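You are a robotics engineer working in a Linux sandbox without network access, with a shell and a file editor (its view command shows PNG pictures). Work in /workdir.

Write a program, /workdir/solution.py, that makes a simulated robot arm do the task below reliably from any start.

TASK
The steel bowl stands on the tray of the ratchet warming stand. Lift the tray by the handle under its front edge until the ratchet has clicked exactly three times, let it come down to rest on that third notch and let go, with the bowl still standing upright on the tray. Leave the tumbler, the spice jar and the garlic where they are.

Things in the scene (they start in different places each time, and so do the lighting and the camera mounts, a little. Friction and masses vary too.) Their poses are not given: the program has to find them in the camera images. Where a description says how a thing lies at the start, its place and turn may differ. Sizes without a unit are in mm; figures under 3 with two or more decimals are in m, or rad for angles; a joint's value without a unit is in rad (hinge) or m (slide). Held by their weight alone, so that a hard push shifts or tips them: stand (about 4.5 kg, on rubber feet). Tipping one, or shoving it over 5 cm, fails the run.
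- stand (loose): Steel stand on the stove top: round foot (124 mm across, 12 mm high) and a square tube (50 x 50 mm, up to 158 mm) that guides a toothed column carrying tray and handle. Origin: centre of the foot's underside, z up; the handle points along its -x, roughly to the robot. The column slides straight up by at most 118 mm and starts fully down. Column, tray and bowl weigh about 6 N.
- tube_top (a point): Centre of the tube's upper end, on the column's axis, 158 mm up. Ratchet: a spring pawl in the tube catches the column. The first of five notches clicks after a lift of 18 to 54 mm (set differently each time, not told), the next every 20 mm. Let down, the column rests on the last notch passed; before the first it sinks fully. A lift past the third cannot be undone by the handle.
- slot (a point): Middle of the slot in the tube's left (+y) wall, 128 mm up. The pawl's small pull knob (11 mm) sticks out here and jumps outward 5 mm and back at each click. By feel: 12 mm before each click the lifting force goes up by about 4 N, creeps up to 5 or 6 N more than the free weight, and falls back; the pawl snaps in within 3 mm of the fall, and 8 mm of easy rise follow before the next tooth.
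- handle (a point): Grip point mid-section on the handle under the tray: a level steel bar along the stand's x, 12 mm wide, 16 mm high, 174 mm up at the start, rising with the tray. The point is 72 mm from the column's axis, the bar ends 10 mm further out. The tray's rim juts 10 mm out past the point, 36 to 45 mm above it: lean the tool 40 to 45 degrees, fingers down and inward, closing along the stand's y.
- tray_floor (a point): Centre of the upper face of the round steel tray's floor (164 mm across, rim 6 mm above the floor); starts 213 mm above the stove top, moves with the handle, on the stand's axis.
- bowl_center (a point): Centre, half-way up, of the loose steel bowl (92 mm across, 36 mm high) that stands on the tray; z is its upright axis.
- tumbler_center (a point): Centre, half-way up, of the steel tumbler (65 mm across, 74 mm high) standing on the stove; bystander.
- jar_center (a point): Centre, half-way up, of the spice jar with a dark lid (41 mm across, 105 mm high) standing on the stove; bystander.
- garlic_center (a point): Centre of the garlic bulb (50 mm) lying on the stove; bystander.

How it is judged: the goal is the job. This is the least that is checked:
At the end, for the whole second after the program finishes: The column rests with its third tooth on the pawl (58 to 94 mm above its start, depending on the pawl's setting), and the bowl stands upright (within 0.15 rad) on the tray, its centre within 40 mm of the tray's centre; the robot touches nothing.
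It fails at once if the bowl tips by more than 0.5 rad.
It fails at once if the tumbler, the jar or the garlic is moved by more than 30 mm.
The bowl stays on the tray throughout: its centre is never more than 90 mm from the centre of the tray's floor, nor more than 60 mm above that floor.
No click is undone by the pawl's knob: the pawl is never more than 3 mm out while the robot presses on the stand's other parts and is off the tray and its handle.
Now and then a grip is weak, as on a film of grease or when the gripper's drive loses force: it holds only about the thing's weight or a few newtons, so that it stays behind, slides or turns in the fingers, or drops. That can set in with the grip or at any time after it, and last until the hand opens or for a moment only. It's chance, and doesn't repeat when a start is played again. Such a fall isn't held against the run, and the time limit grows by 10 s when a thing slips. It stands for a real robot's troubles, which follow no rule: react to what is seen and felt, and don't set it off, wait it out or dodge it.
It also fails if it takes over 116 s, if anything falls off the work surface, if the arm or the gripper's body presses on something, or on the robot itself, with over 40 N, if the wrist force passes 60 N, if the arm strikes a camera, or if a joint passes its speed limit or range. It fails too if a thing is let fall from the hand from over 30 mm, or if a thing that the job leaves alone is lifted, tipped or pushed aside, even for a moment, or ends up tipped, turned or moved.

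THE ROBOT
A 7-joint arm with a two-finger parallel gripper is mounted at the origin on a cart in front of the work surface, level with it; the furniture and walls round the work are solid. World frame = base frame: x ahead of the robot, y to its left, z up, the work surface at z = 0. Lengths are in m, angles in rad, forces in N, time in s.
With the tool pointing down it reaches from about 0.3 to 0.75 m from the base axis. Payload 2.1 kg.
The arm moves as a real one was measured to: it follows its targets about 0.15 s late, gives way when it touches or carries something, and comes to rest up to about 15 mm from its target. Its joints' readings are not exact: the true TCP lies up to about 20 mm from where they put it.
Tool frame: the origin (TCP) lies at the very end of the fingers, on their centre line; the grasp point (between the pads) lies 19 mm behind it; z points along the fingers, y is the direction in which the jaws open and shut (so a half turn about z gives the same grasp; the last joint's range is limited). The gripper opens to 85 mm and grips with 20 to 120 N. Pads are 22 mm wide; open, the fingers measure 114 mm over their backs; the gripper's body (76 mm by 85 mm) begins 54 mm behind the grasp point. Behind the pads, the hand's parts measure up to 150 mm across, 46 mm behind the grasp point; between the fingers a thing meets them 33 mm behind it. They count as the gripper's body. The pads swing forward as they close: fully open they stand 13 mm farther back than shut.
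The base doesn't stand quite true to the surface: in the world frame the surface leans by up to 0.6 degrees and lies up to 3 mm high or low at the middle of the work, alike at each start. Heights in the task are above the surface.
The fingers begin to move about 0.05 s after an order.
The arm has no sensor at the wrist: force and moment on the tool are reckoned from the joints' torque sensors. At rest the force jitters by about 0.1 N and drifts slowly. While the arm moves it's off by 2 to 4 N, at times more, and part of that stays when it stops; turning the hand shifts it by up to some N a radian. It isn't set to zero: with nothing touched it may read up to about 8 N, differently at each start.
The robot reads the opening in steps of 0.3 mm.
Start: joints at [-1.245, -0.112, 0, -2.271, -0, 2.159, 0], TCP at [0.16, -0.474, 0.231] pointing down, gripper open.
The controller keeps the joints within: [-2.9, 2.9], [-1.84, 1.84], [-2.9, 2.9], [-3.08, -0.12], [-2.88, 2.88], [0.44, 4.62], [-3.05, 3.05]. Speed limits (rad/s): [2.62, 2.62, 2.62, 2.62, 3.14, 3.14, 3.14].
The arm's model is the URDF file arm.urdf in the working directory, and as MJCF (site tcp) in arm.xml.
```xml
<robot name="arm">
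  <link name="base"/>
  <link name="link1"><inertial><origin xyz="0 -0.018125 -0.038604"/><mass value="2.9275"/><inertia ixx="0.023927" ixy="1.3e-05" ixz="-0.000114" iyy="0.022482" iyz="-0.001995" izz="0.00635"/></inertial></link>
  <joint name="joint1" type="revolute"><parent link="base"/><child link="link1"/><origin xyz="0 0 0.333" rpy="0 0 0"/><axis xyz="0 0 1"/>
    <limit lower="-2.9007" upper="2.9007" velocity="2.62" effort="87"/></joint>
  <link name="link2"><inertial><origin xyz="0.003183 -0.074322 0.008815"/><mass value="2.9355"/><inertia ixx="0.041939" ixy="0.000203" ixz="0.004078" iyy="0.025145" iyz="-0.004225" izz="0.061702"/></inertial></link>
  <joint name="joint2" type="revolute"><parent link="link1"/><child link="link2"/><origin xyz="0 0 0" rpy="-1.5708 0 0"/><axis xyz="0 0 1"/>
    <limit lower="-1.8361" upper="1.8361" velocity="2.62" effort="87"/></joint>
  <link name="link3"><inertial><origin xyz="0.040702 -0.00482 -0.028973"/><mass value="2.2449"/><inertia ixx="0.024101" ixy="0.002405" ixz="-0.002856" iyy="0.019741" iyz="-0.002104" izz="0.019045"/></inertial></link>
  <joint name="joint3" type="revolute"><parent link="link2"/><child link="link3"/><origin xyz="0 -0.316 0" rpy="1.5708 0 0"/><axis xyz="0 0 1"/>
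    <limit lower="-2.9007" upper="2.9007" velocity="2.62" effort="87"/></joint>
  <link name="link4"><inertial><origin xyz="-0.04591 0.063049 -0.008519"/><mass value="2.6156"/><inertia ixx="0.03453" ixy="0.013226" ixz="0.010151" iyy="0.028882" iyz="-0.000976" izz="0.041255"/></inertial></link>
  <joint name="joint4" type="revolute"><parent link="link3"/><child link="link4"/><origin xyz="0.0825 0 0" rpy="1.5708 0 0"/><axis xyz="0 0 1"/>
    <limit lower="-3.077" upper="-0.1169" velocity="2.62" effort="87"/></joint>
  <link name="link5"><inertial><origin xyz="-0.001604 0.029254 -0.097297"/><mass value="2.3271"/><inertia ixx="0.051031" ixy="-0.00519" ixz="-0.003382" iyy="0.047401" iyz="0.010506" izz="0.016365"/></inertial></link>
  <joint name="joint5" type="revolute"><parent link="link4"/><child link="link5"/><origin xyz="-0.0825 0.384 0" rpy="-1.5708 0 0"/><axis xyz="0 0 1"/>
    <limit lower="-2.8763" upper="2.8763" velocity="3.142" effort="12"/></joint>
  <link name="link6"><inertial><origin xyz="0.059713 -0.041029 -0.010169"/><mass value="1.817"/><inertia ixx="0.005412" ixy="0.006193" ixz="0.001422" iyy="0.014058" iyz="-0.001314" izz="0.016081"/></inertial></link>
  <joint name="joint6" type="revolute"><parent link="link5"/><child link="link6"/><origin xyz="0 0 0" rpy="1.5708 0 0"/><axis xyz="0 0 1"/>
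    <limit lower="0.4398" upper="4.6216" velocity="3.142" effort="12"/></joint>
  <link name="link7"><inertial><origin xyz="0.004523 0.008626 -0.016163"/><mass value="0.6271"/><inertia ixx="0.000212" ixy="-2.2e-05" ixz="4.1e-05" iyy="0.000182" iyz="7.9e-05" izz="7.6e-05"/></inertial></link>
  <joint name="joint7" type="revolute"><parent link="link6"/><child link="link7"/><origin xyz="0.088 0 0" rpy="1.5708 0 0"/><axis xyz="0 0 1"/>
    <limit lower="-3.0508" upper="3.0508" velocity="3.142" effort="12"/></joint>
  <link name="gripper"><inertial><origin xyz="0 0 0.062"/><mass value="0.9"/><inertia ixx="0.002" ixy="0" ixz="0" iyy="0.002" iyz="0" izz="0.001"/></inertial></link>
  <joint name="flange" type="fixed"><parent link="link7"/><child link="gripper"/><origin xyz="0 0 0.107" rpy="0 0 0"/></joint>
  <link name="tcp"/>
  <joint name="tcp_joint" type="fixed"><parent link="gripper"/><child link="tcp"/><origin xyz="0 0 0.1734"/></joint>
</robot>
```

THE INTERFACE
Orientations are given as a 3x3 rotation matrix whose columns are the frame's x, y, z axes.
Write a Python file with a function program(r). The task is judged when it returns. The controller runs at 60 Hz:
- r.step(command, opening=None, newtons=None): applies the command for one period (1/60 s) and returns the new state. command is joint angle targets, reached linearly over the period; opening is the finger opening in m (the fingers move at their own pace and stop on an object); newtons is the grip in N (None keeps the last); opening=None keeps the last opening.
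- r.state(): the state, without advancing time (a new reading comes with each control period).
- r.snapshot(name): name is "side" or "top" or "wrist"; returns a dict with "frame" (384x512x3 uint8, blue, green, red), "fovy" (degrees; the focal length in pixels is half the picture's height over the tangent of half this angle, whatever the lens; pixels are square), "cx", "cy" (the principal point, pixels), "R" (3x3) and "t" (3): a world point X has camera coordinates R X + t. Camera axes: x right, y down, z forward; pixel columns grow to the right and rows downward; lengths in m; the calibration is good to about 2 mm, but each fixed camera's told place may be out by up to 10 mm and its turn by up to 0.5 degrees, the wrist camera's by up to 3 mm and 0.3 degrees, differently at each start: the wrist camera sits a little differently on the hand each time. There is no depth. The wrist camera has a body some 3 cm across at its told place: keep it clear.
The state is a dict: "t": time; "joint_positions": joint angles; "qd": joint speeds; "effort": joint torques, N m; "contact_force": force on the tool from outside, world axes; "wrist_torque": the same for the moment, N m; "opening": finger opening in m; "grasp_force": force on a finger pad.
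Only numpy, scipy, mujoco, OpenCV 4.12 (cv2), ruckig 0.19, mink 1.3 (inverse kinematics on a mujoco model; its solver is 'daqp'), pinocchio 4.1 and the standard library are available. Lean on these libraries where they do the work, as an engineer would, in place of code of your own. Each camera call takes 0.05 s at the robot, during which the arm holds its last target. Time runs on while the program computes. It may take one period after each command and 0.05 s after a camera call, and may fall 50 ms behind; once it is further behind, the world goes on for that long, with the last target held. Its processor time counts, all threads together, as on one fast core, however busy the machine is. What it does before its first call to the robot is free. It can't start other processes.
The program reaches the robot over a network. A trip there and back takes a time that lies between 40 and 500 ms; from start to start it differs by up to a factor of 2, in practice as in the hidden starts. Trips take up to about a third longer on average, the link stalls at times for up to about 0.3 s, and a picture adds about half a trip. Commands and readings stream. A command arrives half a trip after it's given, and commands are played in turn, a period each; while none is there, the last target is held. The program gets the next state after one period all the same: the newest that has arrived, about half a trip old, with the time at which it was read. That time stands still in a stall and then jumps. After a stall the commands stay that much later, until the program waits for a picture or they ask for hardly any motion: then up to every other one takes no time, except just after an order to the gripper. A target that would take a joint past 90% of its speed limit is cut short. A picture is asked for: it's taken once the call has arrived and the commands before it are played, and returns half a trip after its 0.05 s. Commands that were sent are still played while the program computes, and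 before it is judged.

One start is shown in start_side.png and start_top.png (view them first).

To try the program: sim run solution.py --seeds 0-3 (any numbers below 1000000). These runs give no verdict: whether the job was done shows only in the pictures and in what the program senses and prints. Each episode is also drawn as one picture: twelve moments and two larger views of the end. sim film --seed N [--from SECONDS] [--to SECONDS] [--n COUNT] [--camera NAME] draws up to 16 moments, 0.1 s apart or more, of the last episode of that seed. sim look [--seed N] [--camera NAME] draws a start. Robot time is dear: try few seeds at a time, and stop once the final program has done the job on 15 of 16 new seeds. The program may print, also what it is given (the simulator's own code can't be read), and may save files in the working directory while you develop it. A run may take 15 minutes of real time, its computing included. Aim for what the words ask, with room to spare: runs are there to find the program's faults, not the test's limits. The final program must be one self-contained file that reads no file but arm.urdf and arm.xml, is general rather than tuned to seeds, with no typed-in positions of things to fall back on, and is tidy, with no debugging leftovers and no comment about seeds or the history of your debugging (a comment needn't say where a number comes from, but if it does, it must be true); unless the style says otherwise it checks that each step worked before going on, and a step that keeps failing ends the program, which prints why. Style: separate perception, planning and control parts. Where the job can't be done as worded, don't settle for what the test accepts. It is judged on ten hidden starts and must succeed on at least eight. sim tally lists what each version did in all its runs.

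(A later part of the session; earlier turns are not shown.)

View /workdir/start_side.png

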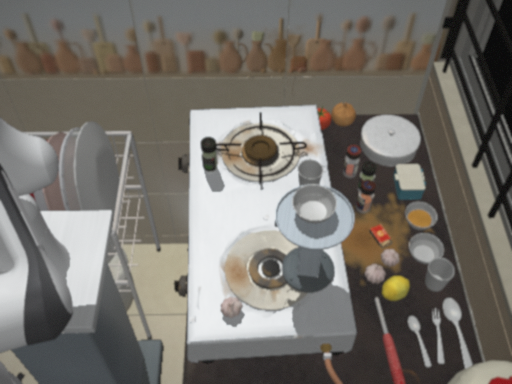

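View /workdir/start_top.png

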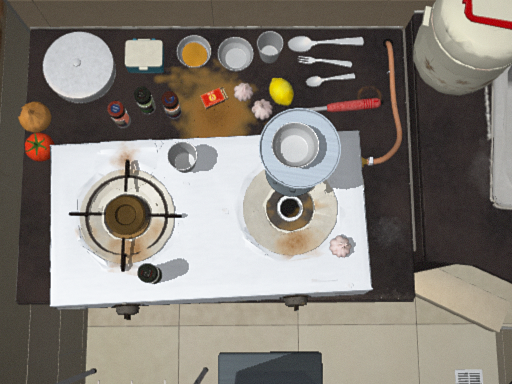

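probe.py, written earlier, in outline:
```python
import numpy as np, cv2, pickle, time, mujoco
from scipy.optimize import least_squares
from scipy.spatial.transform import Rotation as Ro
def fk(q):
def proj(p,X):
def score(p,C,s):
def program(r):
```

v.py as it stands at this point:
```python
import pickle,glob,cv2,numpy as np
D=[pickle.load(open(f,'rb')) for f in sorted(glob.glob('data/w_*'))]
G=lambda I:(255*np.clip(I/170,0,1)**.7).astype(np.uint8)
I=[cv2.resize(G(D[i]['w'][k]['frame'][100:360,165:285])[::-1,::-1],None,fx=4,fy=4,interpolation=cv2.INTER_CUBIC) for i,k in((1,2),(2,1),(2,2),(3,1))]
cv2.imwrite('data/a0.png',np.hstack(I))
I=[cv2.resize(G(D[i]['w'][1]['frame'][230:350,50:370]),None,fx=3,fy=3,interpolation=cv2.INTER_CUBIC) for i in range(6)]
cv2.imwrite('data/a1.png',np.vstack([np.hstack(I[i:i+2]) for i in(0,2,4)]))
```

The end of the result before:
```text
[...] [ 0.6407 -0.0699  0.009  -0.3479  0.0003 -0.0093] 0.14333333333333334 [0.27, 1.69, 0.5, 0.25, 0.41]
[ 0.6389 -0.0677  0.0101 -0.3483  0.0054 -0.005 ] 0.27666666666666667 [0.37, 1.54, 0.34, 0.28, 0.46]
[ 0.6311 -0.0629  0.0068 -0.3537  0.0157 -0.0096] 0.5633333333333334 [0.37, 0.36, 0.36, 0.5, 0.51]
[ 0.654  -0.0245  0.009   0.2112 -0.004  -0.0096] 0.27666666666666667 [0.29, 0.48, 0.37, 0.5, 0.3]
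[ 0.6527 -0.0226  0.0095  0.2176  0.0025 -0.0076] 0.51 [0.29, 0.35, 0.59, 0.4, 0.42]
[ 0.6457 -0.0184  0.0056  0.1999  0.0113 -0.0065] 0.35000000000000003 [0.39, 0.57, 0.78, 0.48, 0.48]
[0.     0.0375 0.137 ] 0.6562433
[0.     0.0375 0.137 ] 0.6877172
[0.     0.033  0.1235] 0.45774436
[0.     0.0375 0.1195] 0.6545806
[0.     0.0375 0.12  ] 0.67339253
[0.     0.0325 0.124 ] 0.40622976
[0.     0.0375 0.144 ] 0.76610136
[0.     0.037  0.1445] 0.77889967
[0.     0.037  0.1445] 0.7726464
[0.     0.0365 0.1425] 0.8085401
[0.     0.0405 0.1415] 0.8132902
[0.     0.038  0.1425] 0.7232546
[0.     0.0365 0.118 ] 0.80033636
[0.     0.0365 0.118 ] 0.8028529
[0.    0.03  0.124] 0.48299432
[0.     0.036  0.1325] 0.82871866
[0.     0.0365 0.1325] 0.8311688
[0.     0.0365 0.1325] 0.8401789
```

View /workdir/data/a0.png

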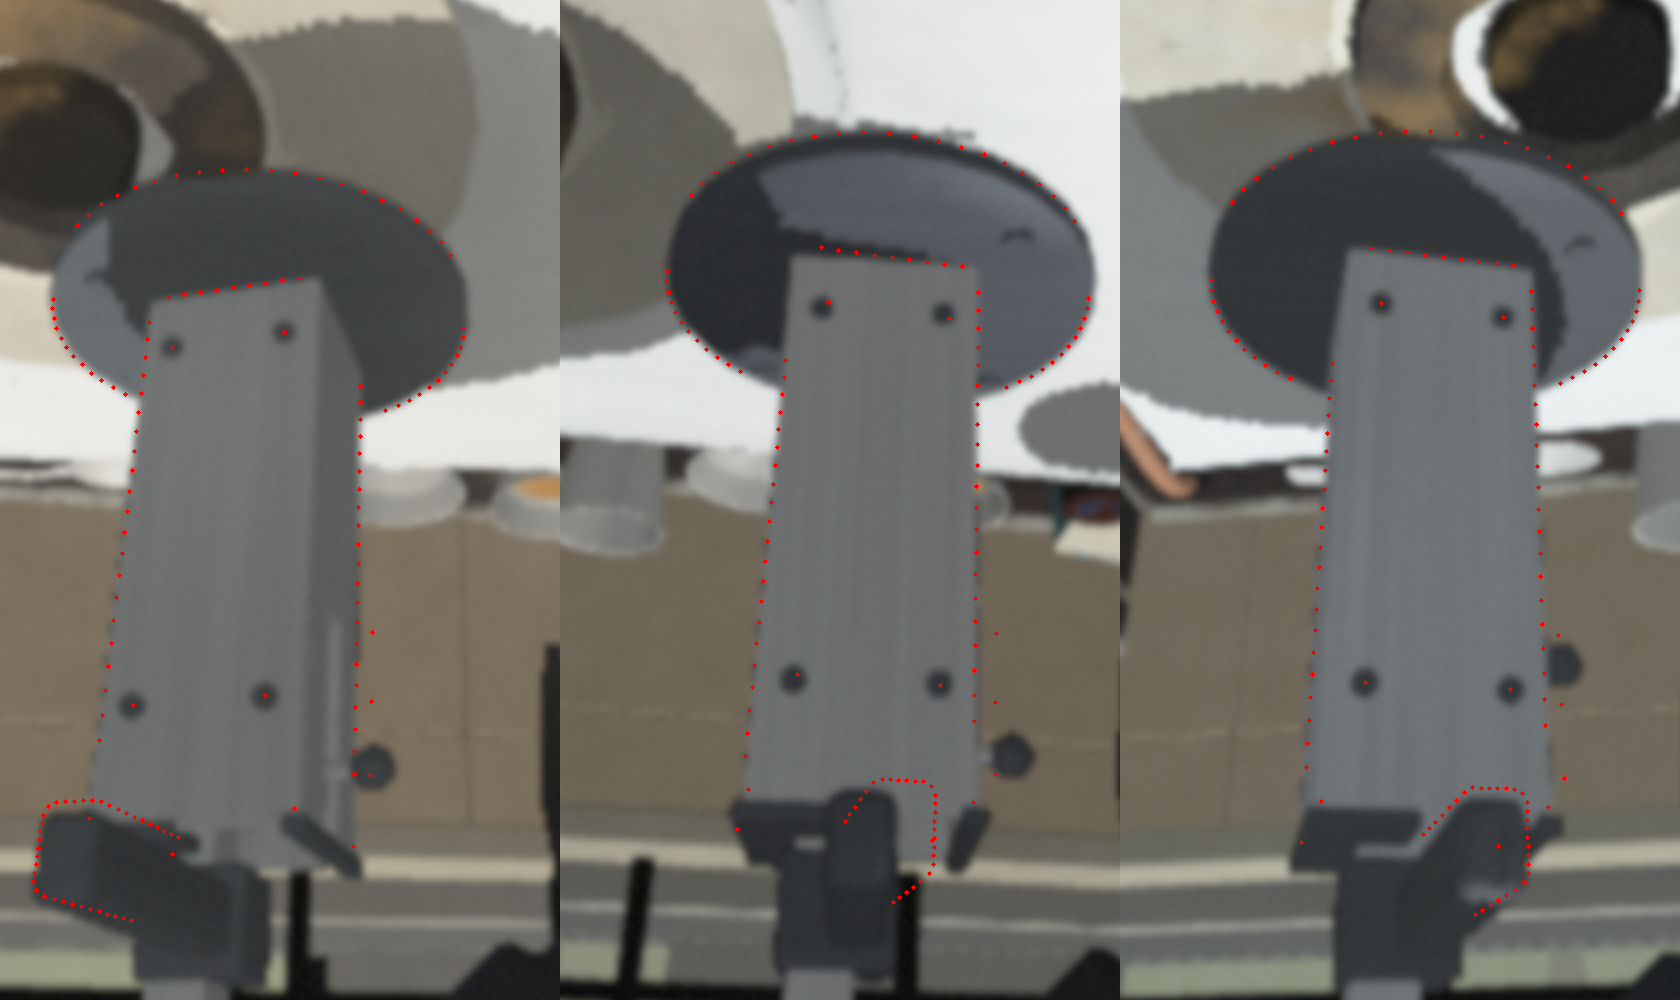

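```bash
cd /workdir; cat > p1.py <<'E'
"""Lift the tray of the ratchet warming stand onto its third notch.

Perception finds the stand, planning chooses hand poses and arm postures, control moves the arm,
and the job at the end of the file puts the steps in order and checks each of them.
"""
from typing import NamedTuple

import cv2
import mink
import mujoco
import numpy as np
import ruckig
from scipy.ndimage import map_coordinates
from scipy.optimize import least_squares
from scipy.spatial.transform import Rotation

# The stand, in its own frame.
FOOT_RADIUS, FOOT_HEIGHT = 0.062, 0.012
TUBE_HALF = 0.025
HANDLE_END, HANDLE_Z, HANDLE_WIDTH, HANDLE_HEIGHT = 0.082, 0.174, 0.012, 0.016
TRAY_RADIUS, TRAY_FLOOR_Z, TRAY_RIM_Z = 0.082, 0.213, 0.219
BOWL_RADIUS, BOWL_HEIGHT = 0.046, 0.036
SCREWS = np.array([[-0.026, y, z] for z in (0.029, 0.130) for y in (-0.017, 0.017)])
KNOB_RADIUS, KNOB_Y, SLOT_Z = 0.0055, 0.037, 0.128
FIRST_NOTCH_RANGE, PITCH, CLICKS = (0.018, 0.054), 0.020, 3
TRAVEL = 0.118

# The robot.
DT = 1 / 60
FULL_OPENING = 0.085
PAD_HALF_WIDTH, PAD_LENGTH, PAD_THICKNESS, PAD_SETBACK = 0.011, 0.0375, 0.0075, 0.013
GRASP_DEPTH = 0.019


class StepFailed(Exception):
    """A step of the job cannot be completed; the message says why."""


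class Pose(NamedTuple):
    p: np.ndarray
    R: np.ndarray

    def to_world(self, points):
        return np.asarray(points) @ self.R.T + self.p

    def to_local(self, points):
        return (np.asarray(points) - self.p) @ self.R

    def moved(self, shift, turn=(0.0, 0.0, 0.0)):
        """Shifted, and turned about its own origin by a rotation vector, in world axes."""
        return Pose(self.p + shift, Rotation.from_rotvec(turn).as_matrix() @ self.R)

    def offset_to(self, other):
        return other.p - self.p, Rotation.from_matrix(other.R @ self.R.T).as_rotvec()


def upright(position, yaw):
    return Pose(np.asarray(position, float), Rotation.from_euler("z", yaw).as_matrix())


# --------------------------------------------------------------------------------------------------
# Perception
# --------------------------------------------------------------------------------------------------
# An outline is an array (..., n, 2, 3): n points on an edge, each paired with a point just beyond
# it that gives the edge's direction.

def line(start, end, count):
    start, end = np.asarray(start, float), np.asarray(end, float)
    along = (np.arange(count)[:, None] + [0.5, 0.6]) / count
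    return start + along[..., None] * (end - start)


def arc(radius, z, angles):
    a = np.asarray(angles)[:, None] + [0.0, 0.01]
    return np.stack([radius * np.cos(a), radius * np.sin(a), np.full_like(a, z)], -1)


def grid(xs, ys, zs):
    return np.stack(np.meshgrid(xs, ys, zs), -1).reshape(-1, 3)


def span(half, step):
    return np.arange(-half, half + step / 2, step)


def sample(image, pixels):
    """Bilinear values of a grey or colour image; zero outside it."""
    if image.ndim == 3:
        return np.stack([sample(plane, pixels) for plane in cv2.split(image)], -1)
    return map_coordinates(image, [pixels[..., 1], pixels[..., 0]], order=1)


class Picture:
    """A calibrated snapshot, with the edge measurements that the finders share."""

    def __init__(self, snapshot):
        frame = np.asarray(snapshot["frame"], np.float32)
        self.R = np.asarray(snapshot["R"])
        self.origin = -self.R.T @ np.asarray(snapshot["t"])
        self.focal = frame.shape[0] / 2 / np.tan(np.radians(snapshot["fovy"]) / 2)
        self.centre = np.array([snapshot["cx"], snapshot["cy"]])
        self.log_grey = np.log(frame.mean(2) + 10)
        smooth = cv2.GaussianBlur(frame, (0, 0), 0.7)
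        self.gx = cv2.Sobel(smooth, -1, 1, 0, scale=1 / 8)
        self.gy = cv2.Sobel(smooth, -1, 0, 1, scale=1 / 8)

    def project(self, points):
        local = (points - self.origin) @ self.R.T
        return local[..., :2] / local[..., 2:] * self.focal + self.centre

    def rays(self, pixels):
        rays = np.c_[(pixels - self.centre) / self.focal, np.ones(len(pixels))] @ self.R
        return rays / np.linalg.norm(rays, axis=1, keepdims=True)

    def _pixels_and_normals(self, outline):
        pixels = self.project(outline)
        normals = (pixels[..., 1, :] - pixels[..., 0, :])[..., ::-1] * [1, -1]
        return pixels[..., 0, :], normals / np.linalg.norm(normals, axis=-1, keepdims=True)

    def _squared_gradients(self, pixels, normals):
        gx, gy = sample(self.gx, pixels), sample(self.gy, pixels)
        nx, ny = normals[..., :1], normals[..., 1:]
        return ((gx * nx + gy * ny) ** 2).sum(-1), ((gx * ny - gy * nx) ** 2).sum(-1)

    def support(self, outlines):
        """How well edges run along each outline: 1 all the way, about 0 by chance."""
        across, along = self._squared_gradients(*self._pixels_and_normals(outlines))
        return ((across - along) / (across + along + 16)).mean(-1)

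    def fit(self, outline_of, x, extra_residuals):
        """Refine parameters x so that outline_of(x) lies on the picture's edges."""
        for reach in (3.0, 2.0, 1.5):
            pixels, normals = self._pixels_and_normals(outline_of(x))
            steps = span(reach, 0.25)
            probes = pixels[:, None] + normals[:, None] * steps[:, None]
            strength = np.sqrt(self._squared_gradients(probes, normals[:, None])[0])
            crest = np.maximum(strength - 0.8 * strength.max(1, keepdims=True), 1e-9)
            edges = pixels + normals * (crest @ steps / crest.sum(1))[:, None]
            weights = np.minimum(strength.max(1) / 10, 1)

            def residuals(x):
                misses = ((self.project(outline_of(x)[:, 0]) - edges) * normals).sum(1)
                return np.r_[weights * misses, extra_residuals(x)]

            x = least_squares(residuals, x, loss="soft_l1", f_scale=0.5, x_scale="jac",
                              max_nfev=30).x
        return x


def best_shift(pictures, outline, shifts):
    """The shift of an outline that the pictures support best, and that support."""
    outlines = outline + shifts[:, None, None]
    support = np.mean([picture.support(outlines) for picture in pictures], axis=0)
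    return shifts[support.argmax()], support.max()


def circle(radius, z, count=48):
    return arc(radius, z, np.linspace(0, 2 * np.pi, count, endpoint=False))


def find_tray(top, side):
    """The foot of the stand's axis as each fixed camera sees it, from the lowered tray's rim."""
    places = grid(np.arange(0.3, 0.8, 0.004), np.arange(-0.4, 0.5, 0.004), [0.0])
    support = top.support(circle(TRAY_RADIUS, TRAY_RIM_Z, 24) + places[:, None, None])
    rim = circle(TRAY_RADIUS, TRAY_RIM_Z)
    close = grid(span(0.004, 0.001), span(0.004, 0.001), [0.0])
    around = grid(span(0.036, 0.002), span(0.036, 0.002), [0.0])
    candidates = []
    for _ in range(6):
        place = places[support.argmax()]
        support[np.linalg.norm(places - place, axis=1) < 0.02] = -1
        in_top, top_support = best_shift([top], rim, place + close)
        in_side, _ = best_shift([side], rim, in_top + around)
        in_side, side_support = best_shift([side], rim, in_side + close / 2)
        _, bowl_support = find_bowl(top, in_top, 0.0)
        candidates.append((np.mean([top_support, side_support, bowl_support]), in_top, in_side))
    score, in_top, in_side = max(candidates, key=lambda candidate: candidate[0])
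    return (in_top, in_side) if score > 0.5 else None


def find_bowl(top, place, lift):
    """The offset of the bowl's rim from the tray's centre, and the support for it."""
    rim = circle(BOWL_RADIUS, TRAY_FLOOR_Z + lift + BOWL_HEIGHT) + place
    return best_shift([top], rim, grid(span(0.044, 0.002), span(0.044, 0.002), [0.0]))


def find_lift(side, place):
    """How far the tray has risen, from its rim in the side camera."""
    shifts = grid([0.0], [0.0], np.arange(-0.004, TRAVEL + 0.004, 0.0005))
    shift, support = best_shift([side], circle(TRAY_RADIUS, TRAY_RIM_Z, 96) + place, shifts)
    return shift[2] if support > 0.4 else None


def find_camera_offset(wrist, hand, opening):
    """True minus told place of the wrist camera, in the tool frame, from the wide open pads."""
    near, tip, root = -PAD_HALF_WIDTH, -PAD_SETBACK, -PAD_SETBACK - PAD_LENGTH
    parts = []
    for side in (-1, 1):
        inner, outer = side * opening / 2, side * (opening / 2 + PAD_THICKNESS)
        parts += [line([near, inner, tip], [near, outer, tip], 8),
                  line([near, inner, tip], [-near, inner, tip], 10),
                  line([near, outer, tip], [near, outer, root], 10),
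                  line([-near, inner, tip], [-near, inner, (tip + root) / 2], 8)]
    pads = np.concatenate(parts)
    shifts = grid(span(0.005, 0.0005), span(0.005, 0.0005), span(0.004, 0.002)) @ hand.R.T
    shift, support = best_shift([wrist], hand.to_world(pads), shifts)
    if support < 0.4:
        return None
    return wrist.fit(lambda x: hand.to_world(pads - x), -shift @ hand.R, lambda x: x / 0.003)


def stand_outline(wrist, stand, lift):
    """The edges of foot, tube and handle that the camera sees, in the stand's frame."""
    eye = stand.to_local(wrist.origin)
    bearing = np.arctan2(eye[1], eye[0])
    parts = [arc(FOOT_RADIUS, FOOT_HEIGHT, bearing + np.radians(np.r_[80:140:5, -80:-140:-5])),
             arc(FOOT_RADIUS, 0.0, bearing + np.radians(np.r_[-60:61:10])),
             line([-TUBE_HALF, -0.02, FOOT_HEIGHT], [-TUBE_HALF, 0.02, FOOT_HEIGHT], 8)]
    corners = TUBE_HALF * grid([-1, 1], [-1, 1], [0])
    slopes = (corners[:, 1] - eye[1]) / (corners[:, 0] - eye[0])
    for corner in corners[[slopes.argmin(), slopes.argmax()]]:
        parts.append(line(corner + [0, 0, 0.02], corner + [0, 0, 0.145], 16))

    bevel = 0.0015
    halves = np.array([0.031, HANDLE_WIDTH / 2, HANDLE_HEIGHT / 2])
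    bar = grid([-1, 1], [-1, 1], [-1, 1])[:, None] * (halves - bevel * (1 - np.eye(3)))
    bar = bar.reshape(-1, 3) + [halves[0] - HANDLE_END, 0, HANDLE_Z + lift]
    pixels = wrist.project(stand.to_world(bar))
    hull = cv2.convexHull(pixels.astype(np.float32), returnPoints=False).ravel()
    for i, j in zip(hull, np.roll(hull, -1)):
        edge = line(bar[i], bar[j], 1 + int(np.linalg.norm(pixels[i] - pixels[j]) / 2.5))
        parts.append(edge[edge[:, 0, 0] < -0.04])
    return np.concatenate(parts)


def dark_spots(picture):
    """A map of how much each pixel looks like a small dark spot, and the spots' centres."""
    smooth = cv2.GaussianBlur(picture.log_grey, (0, 0), 1.7)
    xx, yy, xy = (cv2.Sobel(smooth, -1, *order, scale=1 / 4) for order in ((2, 0), (0, 2), (1, 1)))
    response = (xx + yy) / 2 - np.hypot((xx - yy) / 2, xy)
    peaks = (response == cv2.dilate(response, np.ones((5, 5)))) & (response > 0.008)
    rows, cols = (np.argwhere(peaks[1:-1, 1:-1]) + 1).T

    def vertex(before, after):
        return (before - after) / (2 * (before + after - 2 * response[rows, cols]) - 1e-9)

    return response, np.c_[cols + vertex(response[rows, cols - 1], response[rows, cols + 1]),
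                           rows + vertex(response[rows - 1, cols], response[rows + 1, cols])]


def find_screws(wrist, guess):
    """The screws seen on the tube's front, at least three: their model points and their pixels."""
    response, spots = dark_spots(wrist)
    yaws = np.arctan2(guess.R[1, 0], guess.R[0, 0]) + span(0.8, 0.08)
    best_score, expected = 0.0, None
    for anchor in (2, 3):
        point = guess.to_world(SCREWS[anchor])
        near = spots[np.linalg.norm(spots - wrist.project(point), axis=1) < 70]
        if not len(near):
            continue
        depths = np.linalg.norm(point - wrist.origin) + span(0.045, 0.003)
        anchors = (wrist.origin + wrist.rays(near)[:, None] * depths[:, None]).reshape(-1, 1, 3)
        for yaw in yaws:
            pixels = wrist.project(upright(anchors, yaw).to_world(SCREWS - SCREWS[anchor]))
            scores = np.sqrt(np.clip(sample(response, pixels), 0, 0.05)).sum(1)
            if scores.max() > best_score:
                best_score, expected = scores.max(), pixels[scores.argmax()]
    if expected is None:
        return None
    distances = np.linalg.norm(expected[:, None] - spots, axis=2)
    seen = distances.min(1) < 3
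    return (SCREWS[seen], spots[distances.argmin(1)[seen]]) if seen.sum() >= 3 else None


def find_stand(wrist, guess, lift):
    """The stand's pose from the wrist camera: the screws place it, the outline fixes its turn."""
    found = find_screws(wrist, guess)
    if found is None:
        return None
    screws, pixels = found

    def pose_of(x):
        return upright(x[:3], x[5]).moved(0.0, [x[3], x[4], 0.0])

    def screws_and_tilt(x):
        misses = wrist.project(pose_of(x).to_world(screws)) - pixels
        return np.r_[3 * misses.ravel(), x[3:5] / 0.02]

    def support(x):
        return wrist.support(pose_of(x).to_world(stand_outline(wrist, pose_of(x), lift)))

    trials, rest = [], np.r_[guess.p, 0.0, 0.0]
    for yaw in np.arctan2(guess.R[1, 0], guess.R[0, 0]) + span(0.8, 0.02):
        rest = least_squares(lambda v: screws_and_tilt(np.r_[v, yaw]), rest, max_nfev=4).x
        trials.append(np.r_[rest, yaw])
    x = max(trials, key=support)
    outline = stand_outline(wrist, pose_of(x), lift)
    x = wrist.fit(lambda x: pose_of(x).to_world(outline), x, screws_and_tilt)
    return pose_of(x) if support(x) > 0.45 else None


def find_first_notch(wrist, stand):
    """The lift of the first click, read from the height of the pawl's knob in its slot."""
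    places = grid([0.0], KNOB_Y + span(0.002, 0.0005), SLOT_Z + span(0.022, 0.0005))
    knobs = stand.to_world(places)
    radius = KNOB_RADIUS * wrist.focal / np.linalg.norm(knobs.mean(0) - wrist.origin)
    pixels = wrist.project(knobs)[:, None]
    around = circle(1.0, 0.0, 24)[:, 0, :2]
    contrast = (sample(wrist.log_grey, pixels + (radius + 1.3) * around)
                - sample(wrist.log_grey, pixels + (radius - 1.3) * around))
    scores = np.tanh(contrast / 0.3).mean(1)
    if scores.max() < 0.45:
        return None
    return np.mean(FIRST_NOTCH_RANGE) + places[scores.argmax(), 2] - SLOT_Z


E
cat > t3.py <<'E'
from p1 import *
import pickle,glob,time
from probe import fk
np.set_printoptions(suppress=True,linewidth=150,precision=4)
D=[pickle.load(open(f,'rb')) for f in sorted(glob.glob('data/w_*'))];I=[]
for d in D:
    t=time.time();T,S=Picture(d['top']),Picture(d['side']);a,b=find_tray(T,S);print(a,b,find_bowl(T,a,0),find_lift(S,b),time.time()-t)
    for k,p in enumerate(d['w']):
        t=time.time();w=Picture(p);h=Pose(*fk(p['q']));o=find_camera_offset(w,h,.0854);w.origin=w.origin+h.R@o
        s=find_stand(w,upright(a,np.arctan2(a[1],a[0])),0);O=s.to_world(stand_outline(w,s,0));sc=find_screws(w,s)
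        print('  ',o*1e3,s.p,Rotation.from_matrix(s.R).as_euler('zyx'),s.to_world([-.072,0,.174]),'%.2f'%w.support(O),abs(w.project(s.to_world(sc[0]))-sc[1]).max().round(2),find_first_notch(w,s),'%.2f'%(time.time()-t))
        if k==1:
            im=cv2.resize((255*np.clip(p['frame']/170,0,1)**.7).astype(np.uint8),None,fx=3,fy=3,interpolation=cv2.INTER_CUBIC)
            for u in w.project(np.r_[O[:,0],s.to_world(SCREWS),h.to_world(grid([-.011,.011],[-.0502,-.0427,.0427,.0502],[-.013,-.0505]))]): cv2.circle(im,tuple((u*3+1.5).astype(int)),2,(0,0,255),-1)
            I.append(im[300:1060,150:1100])
cv2.imwrite('data/a0.png',np.vstack([np.hstack(I[:2]),np.hstack(I[3:5])]))
E
OMP_NUM_THREADS=1 python3 t3.py
```

View /workdir/data/a0.png

```text
[0.504 0.101 0.   ] [0.4995 0.1025 0.    ] (array([0.006, 0.002, 0.   ]), np.float64(0.9484442293498659)) 0.0005000000000000004 1.2998936176300049
   [1.2016 0.7201 0.7153] [ 0.5062  0.098  -0.0056] [-0.1589  0.0415 -0.0119] [0.4424 0.1115 0.171 ] 0.81 0.85 0.04500000000000004 0.46
   [1.1418 0.6615 0.6266] [ 0.5062  0.0985 -0.0046] [-0.1566  0.052  -0.0103] [0.4442 0.1115 0.1727] 0.83 0.65 0.04350000000000004 0.45
   [1.21   0.7185 0.6871] [ 0.5041  0.0993 -0.0048] [-0.1738  0.0469 -0.0202] [0.4414 0.1154 0.172 ] 0.81 0.56 None 0.46
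[0.566 0.074 0.   ] [0.5735 0.066  0.    ] (array([ 0.008, -0.02 ,  0.   ]), np.float64(0.9421944057144094)) 0.0 1.3918910026550293
   [-0.6743  0.0537 -0.5475] [ 0.5833  0.0674 -0.0033] [-0.2304  0.025  -0.0114] [0.5175 0.0859 0.1722] 0.83 0.64 0.025500000000000023 0.47
   [-0.6427  0.0466 -0.5045] [ 0.5836  0.0668 -0.0031] [-0.232   0.0317 -0.0093] [0.519  0.085  0.1729] 0.77 0.77 0.026000000000000023 0.45
   [-0.6066  0.0889 -0.484 ] [ 0.5818  0.0685 -0.0049] [-0.2438  0.0333 -0.0194] [0.5177 0.0893 0.171 ] 0.79 0.52 None 0.47
[0.601 0.051 0.   ] [0.612 0.03  0.   ] (array([-0.008,  0.004,  0.   ]), np.float64(0.8858227461638171)) 0.0005000000000000004 1.1251499652862549
   [-2.1614 -1.9796  2.3866] [0.6291 0.0334 0.0078] [ 0.3272  0.0046 -0.0088] [0.5617 0.0118 0.1823] 0.83 0.82 0.050500000000000045 0.46
   [-2.2237 -2.0675  2.3093] [0.6275 0.0377 0.0083] [ 0.3371  0.0108 -0.0029] [0.5614 0.0144 0.1831] 0.82 1.01 0.050500000000000045 0.45
   [-2.147  -1.9736  2.4051] [0.6275 0.0356 0.0056] [ 0.3367  0.0134 -0.0171] [0.5619 0.0148 0.1809] 0.63 1.17 0.051500000000000046 0.48
[0.604 0.127 0.   ] [0.6015 0.1345 0.    ] (array([-0.008, -0.014,  0.   ]), np.float64(0.9367959165074063)) -0.0015 1.1084809303283691
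   [-3.0548  0.4044  1.8727] [0.6122 0.125  0.0067] [ 0.1388  0.0023 -0.0109] [0.5413 0.117  0.1809] 0.79 0.83 0.049000000000000044 0.58
   [-3.0923  0.371   1.8695] [0.6102 0.1281 0.0068] [ 0.1319  0.0109 -0.0028] [0.5407 0.1191 0.1816] 0.78 1.31 0.049000000000000044 0.53
   [-3.1487  0.3913  1.7263] [0.6026 0.1306 0.0033] [ 0.1275  0.0205 -0.0109] [0.5347 0.1234 0.1788] 0.81 0.81 0.049000000000000044 0.47
[ 0.628 -0.067  0.   ] [ 0.6115 -0.0635  0.    ] (array([ 0.002, -0.014,  0.   ]), np.float64(0.9047108322690743)) 0.0 1.1544466018676758
   [-2.6432  1.0145  3.0301] [ 0.6384 -0.0704  0.0068] [-0.3445  0.0105 -0.0073] [ 0.5725 -0.0448  0.1813] 0.72 0.79 0.024500000000000022 0.47
   [-2.6284  1.0119  3.0073] [ 0.6367 -0.0683  0.0078] [-0.3471  0.0197 -0.0027] [ 0.5724 -0.0433  0.183 ] 0.73 0.83 0.024500000000000022 0.48
   [-2.6616  1.0257  2.8945] [ 0.6288 -0.0643  0.005 ] [-0.3592  0.0263 -0.0096] [ 0.566  -0.0373  0.1804] 0.73 0.77 None 0.46
[ 0.639 -0.028  0.   ] [ 0.642  -0.0245  0.    ] (array([-0.002, -0.002,  0.   ]), np.float64(0.896591263808065)) 0.0005000000000000004 1.1404564380645752
   [-0.6691  0.0806  3.1733] [ 0.6538 -0.0245  0.0077] [ 0.2118  0.0074 -0.0077] [ 0.5847 -0.0383  0.1823] 0.75 0.78 0.039000000000000035 0.46
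   [-0.777   0.0055  3.0529] [ 0.6522 -0.0224  0.0083] [ 0.221   0.0152 -0.0055] [ 0.5846 -0.0372  0.1834] 0.72 0.95 0.039000000000000035 0.45
   [-0.7394  0.1279  2.9775] [ 0.6461 -0.0186  0.0037] [ 0.1972  0.0259 -0.0082] [ 0.58   -0.0312  0.1796] 0.74 1.23 0.039500000000000035 0.44
```

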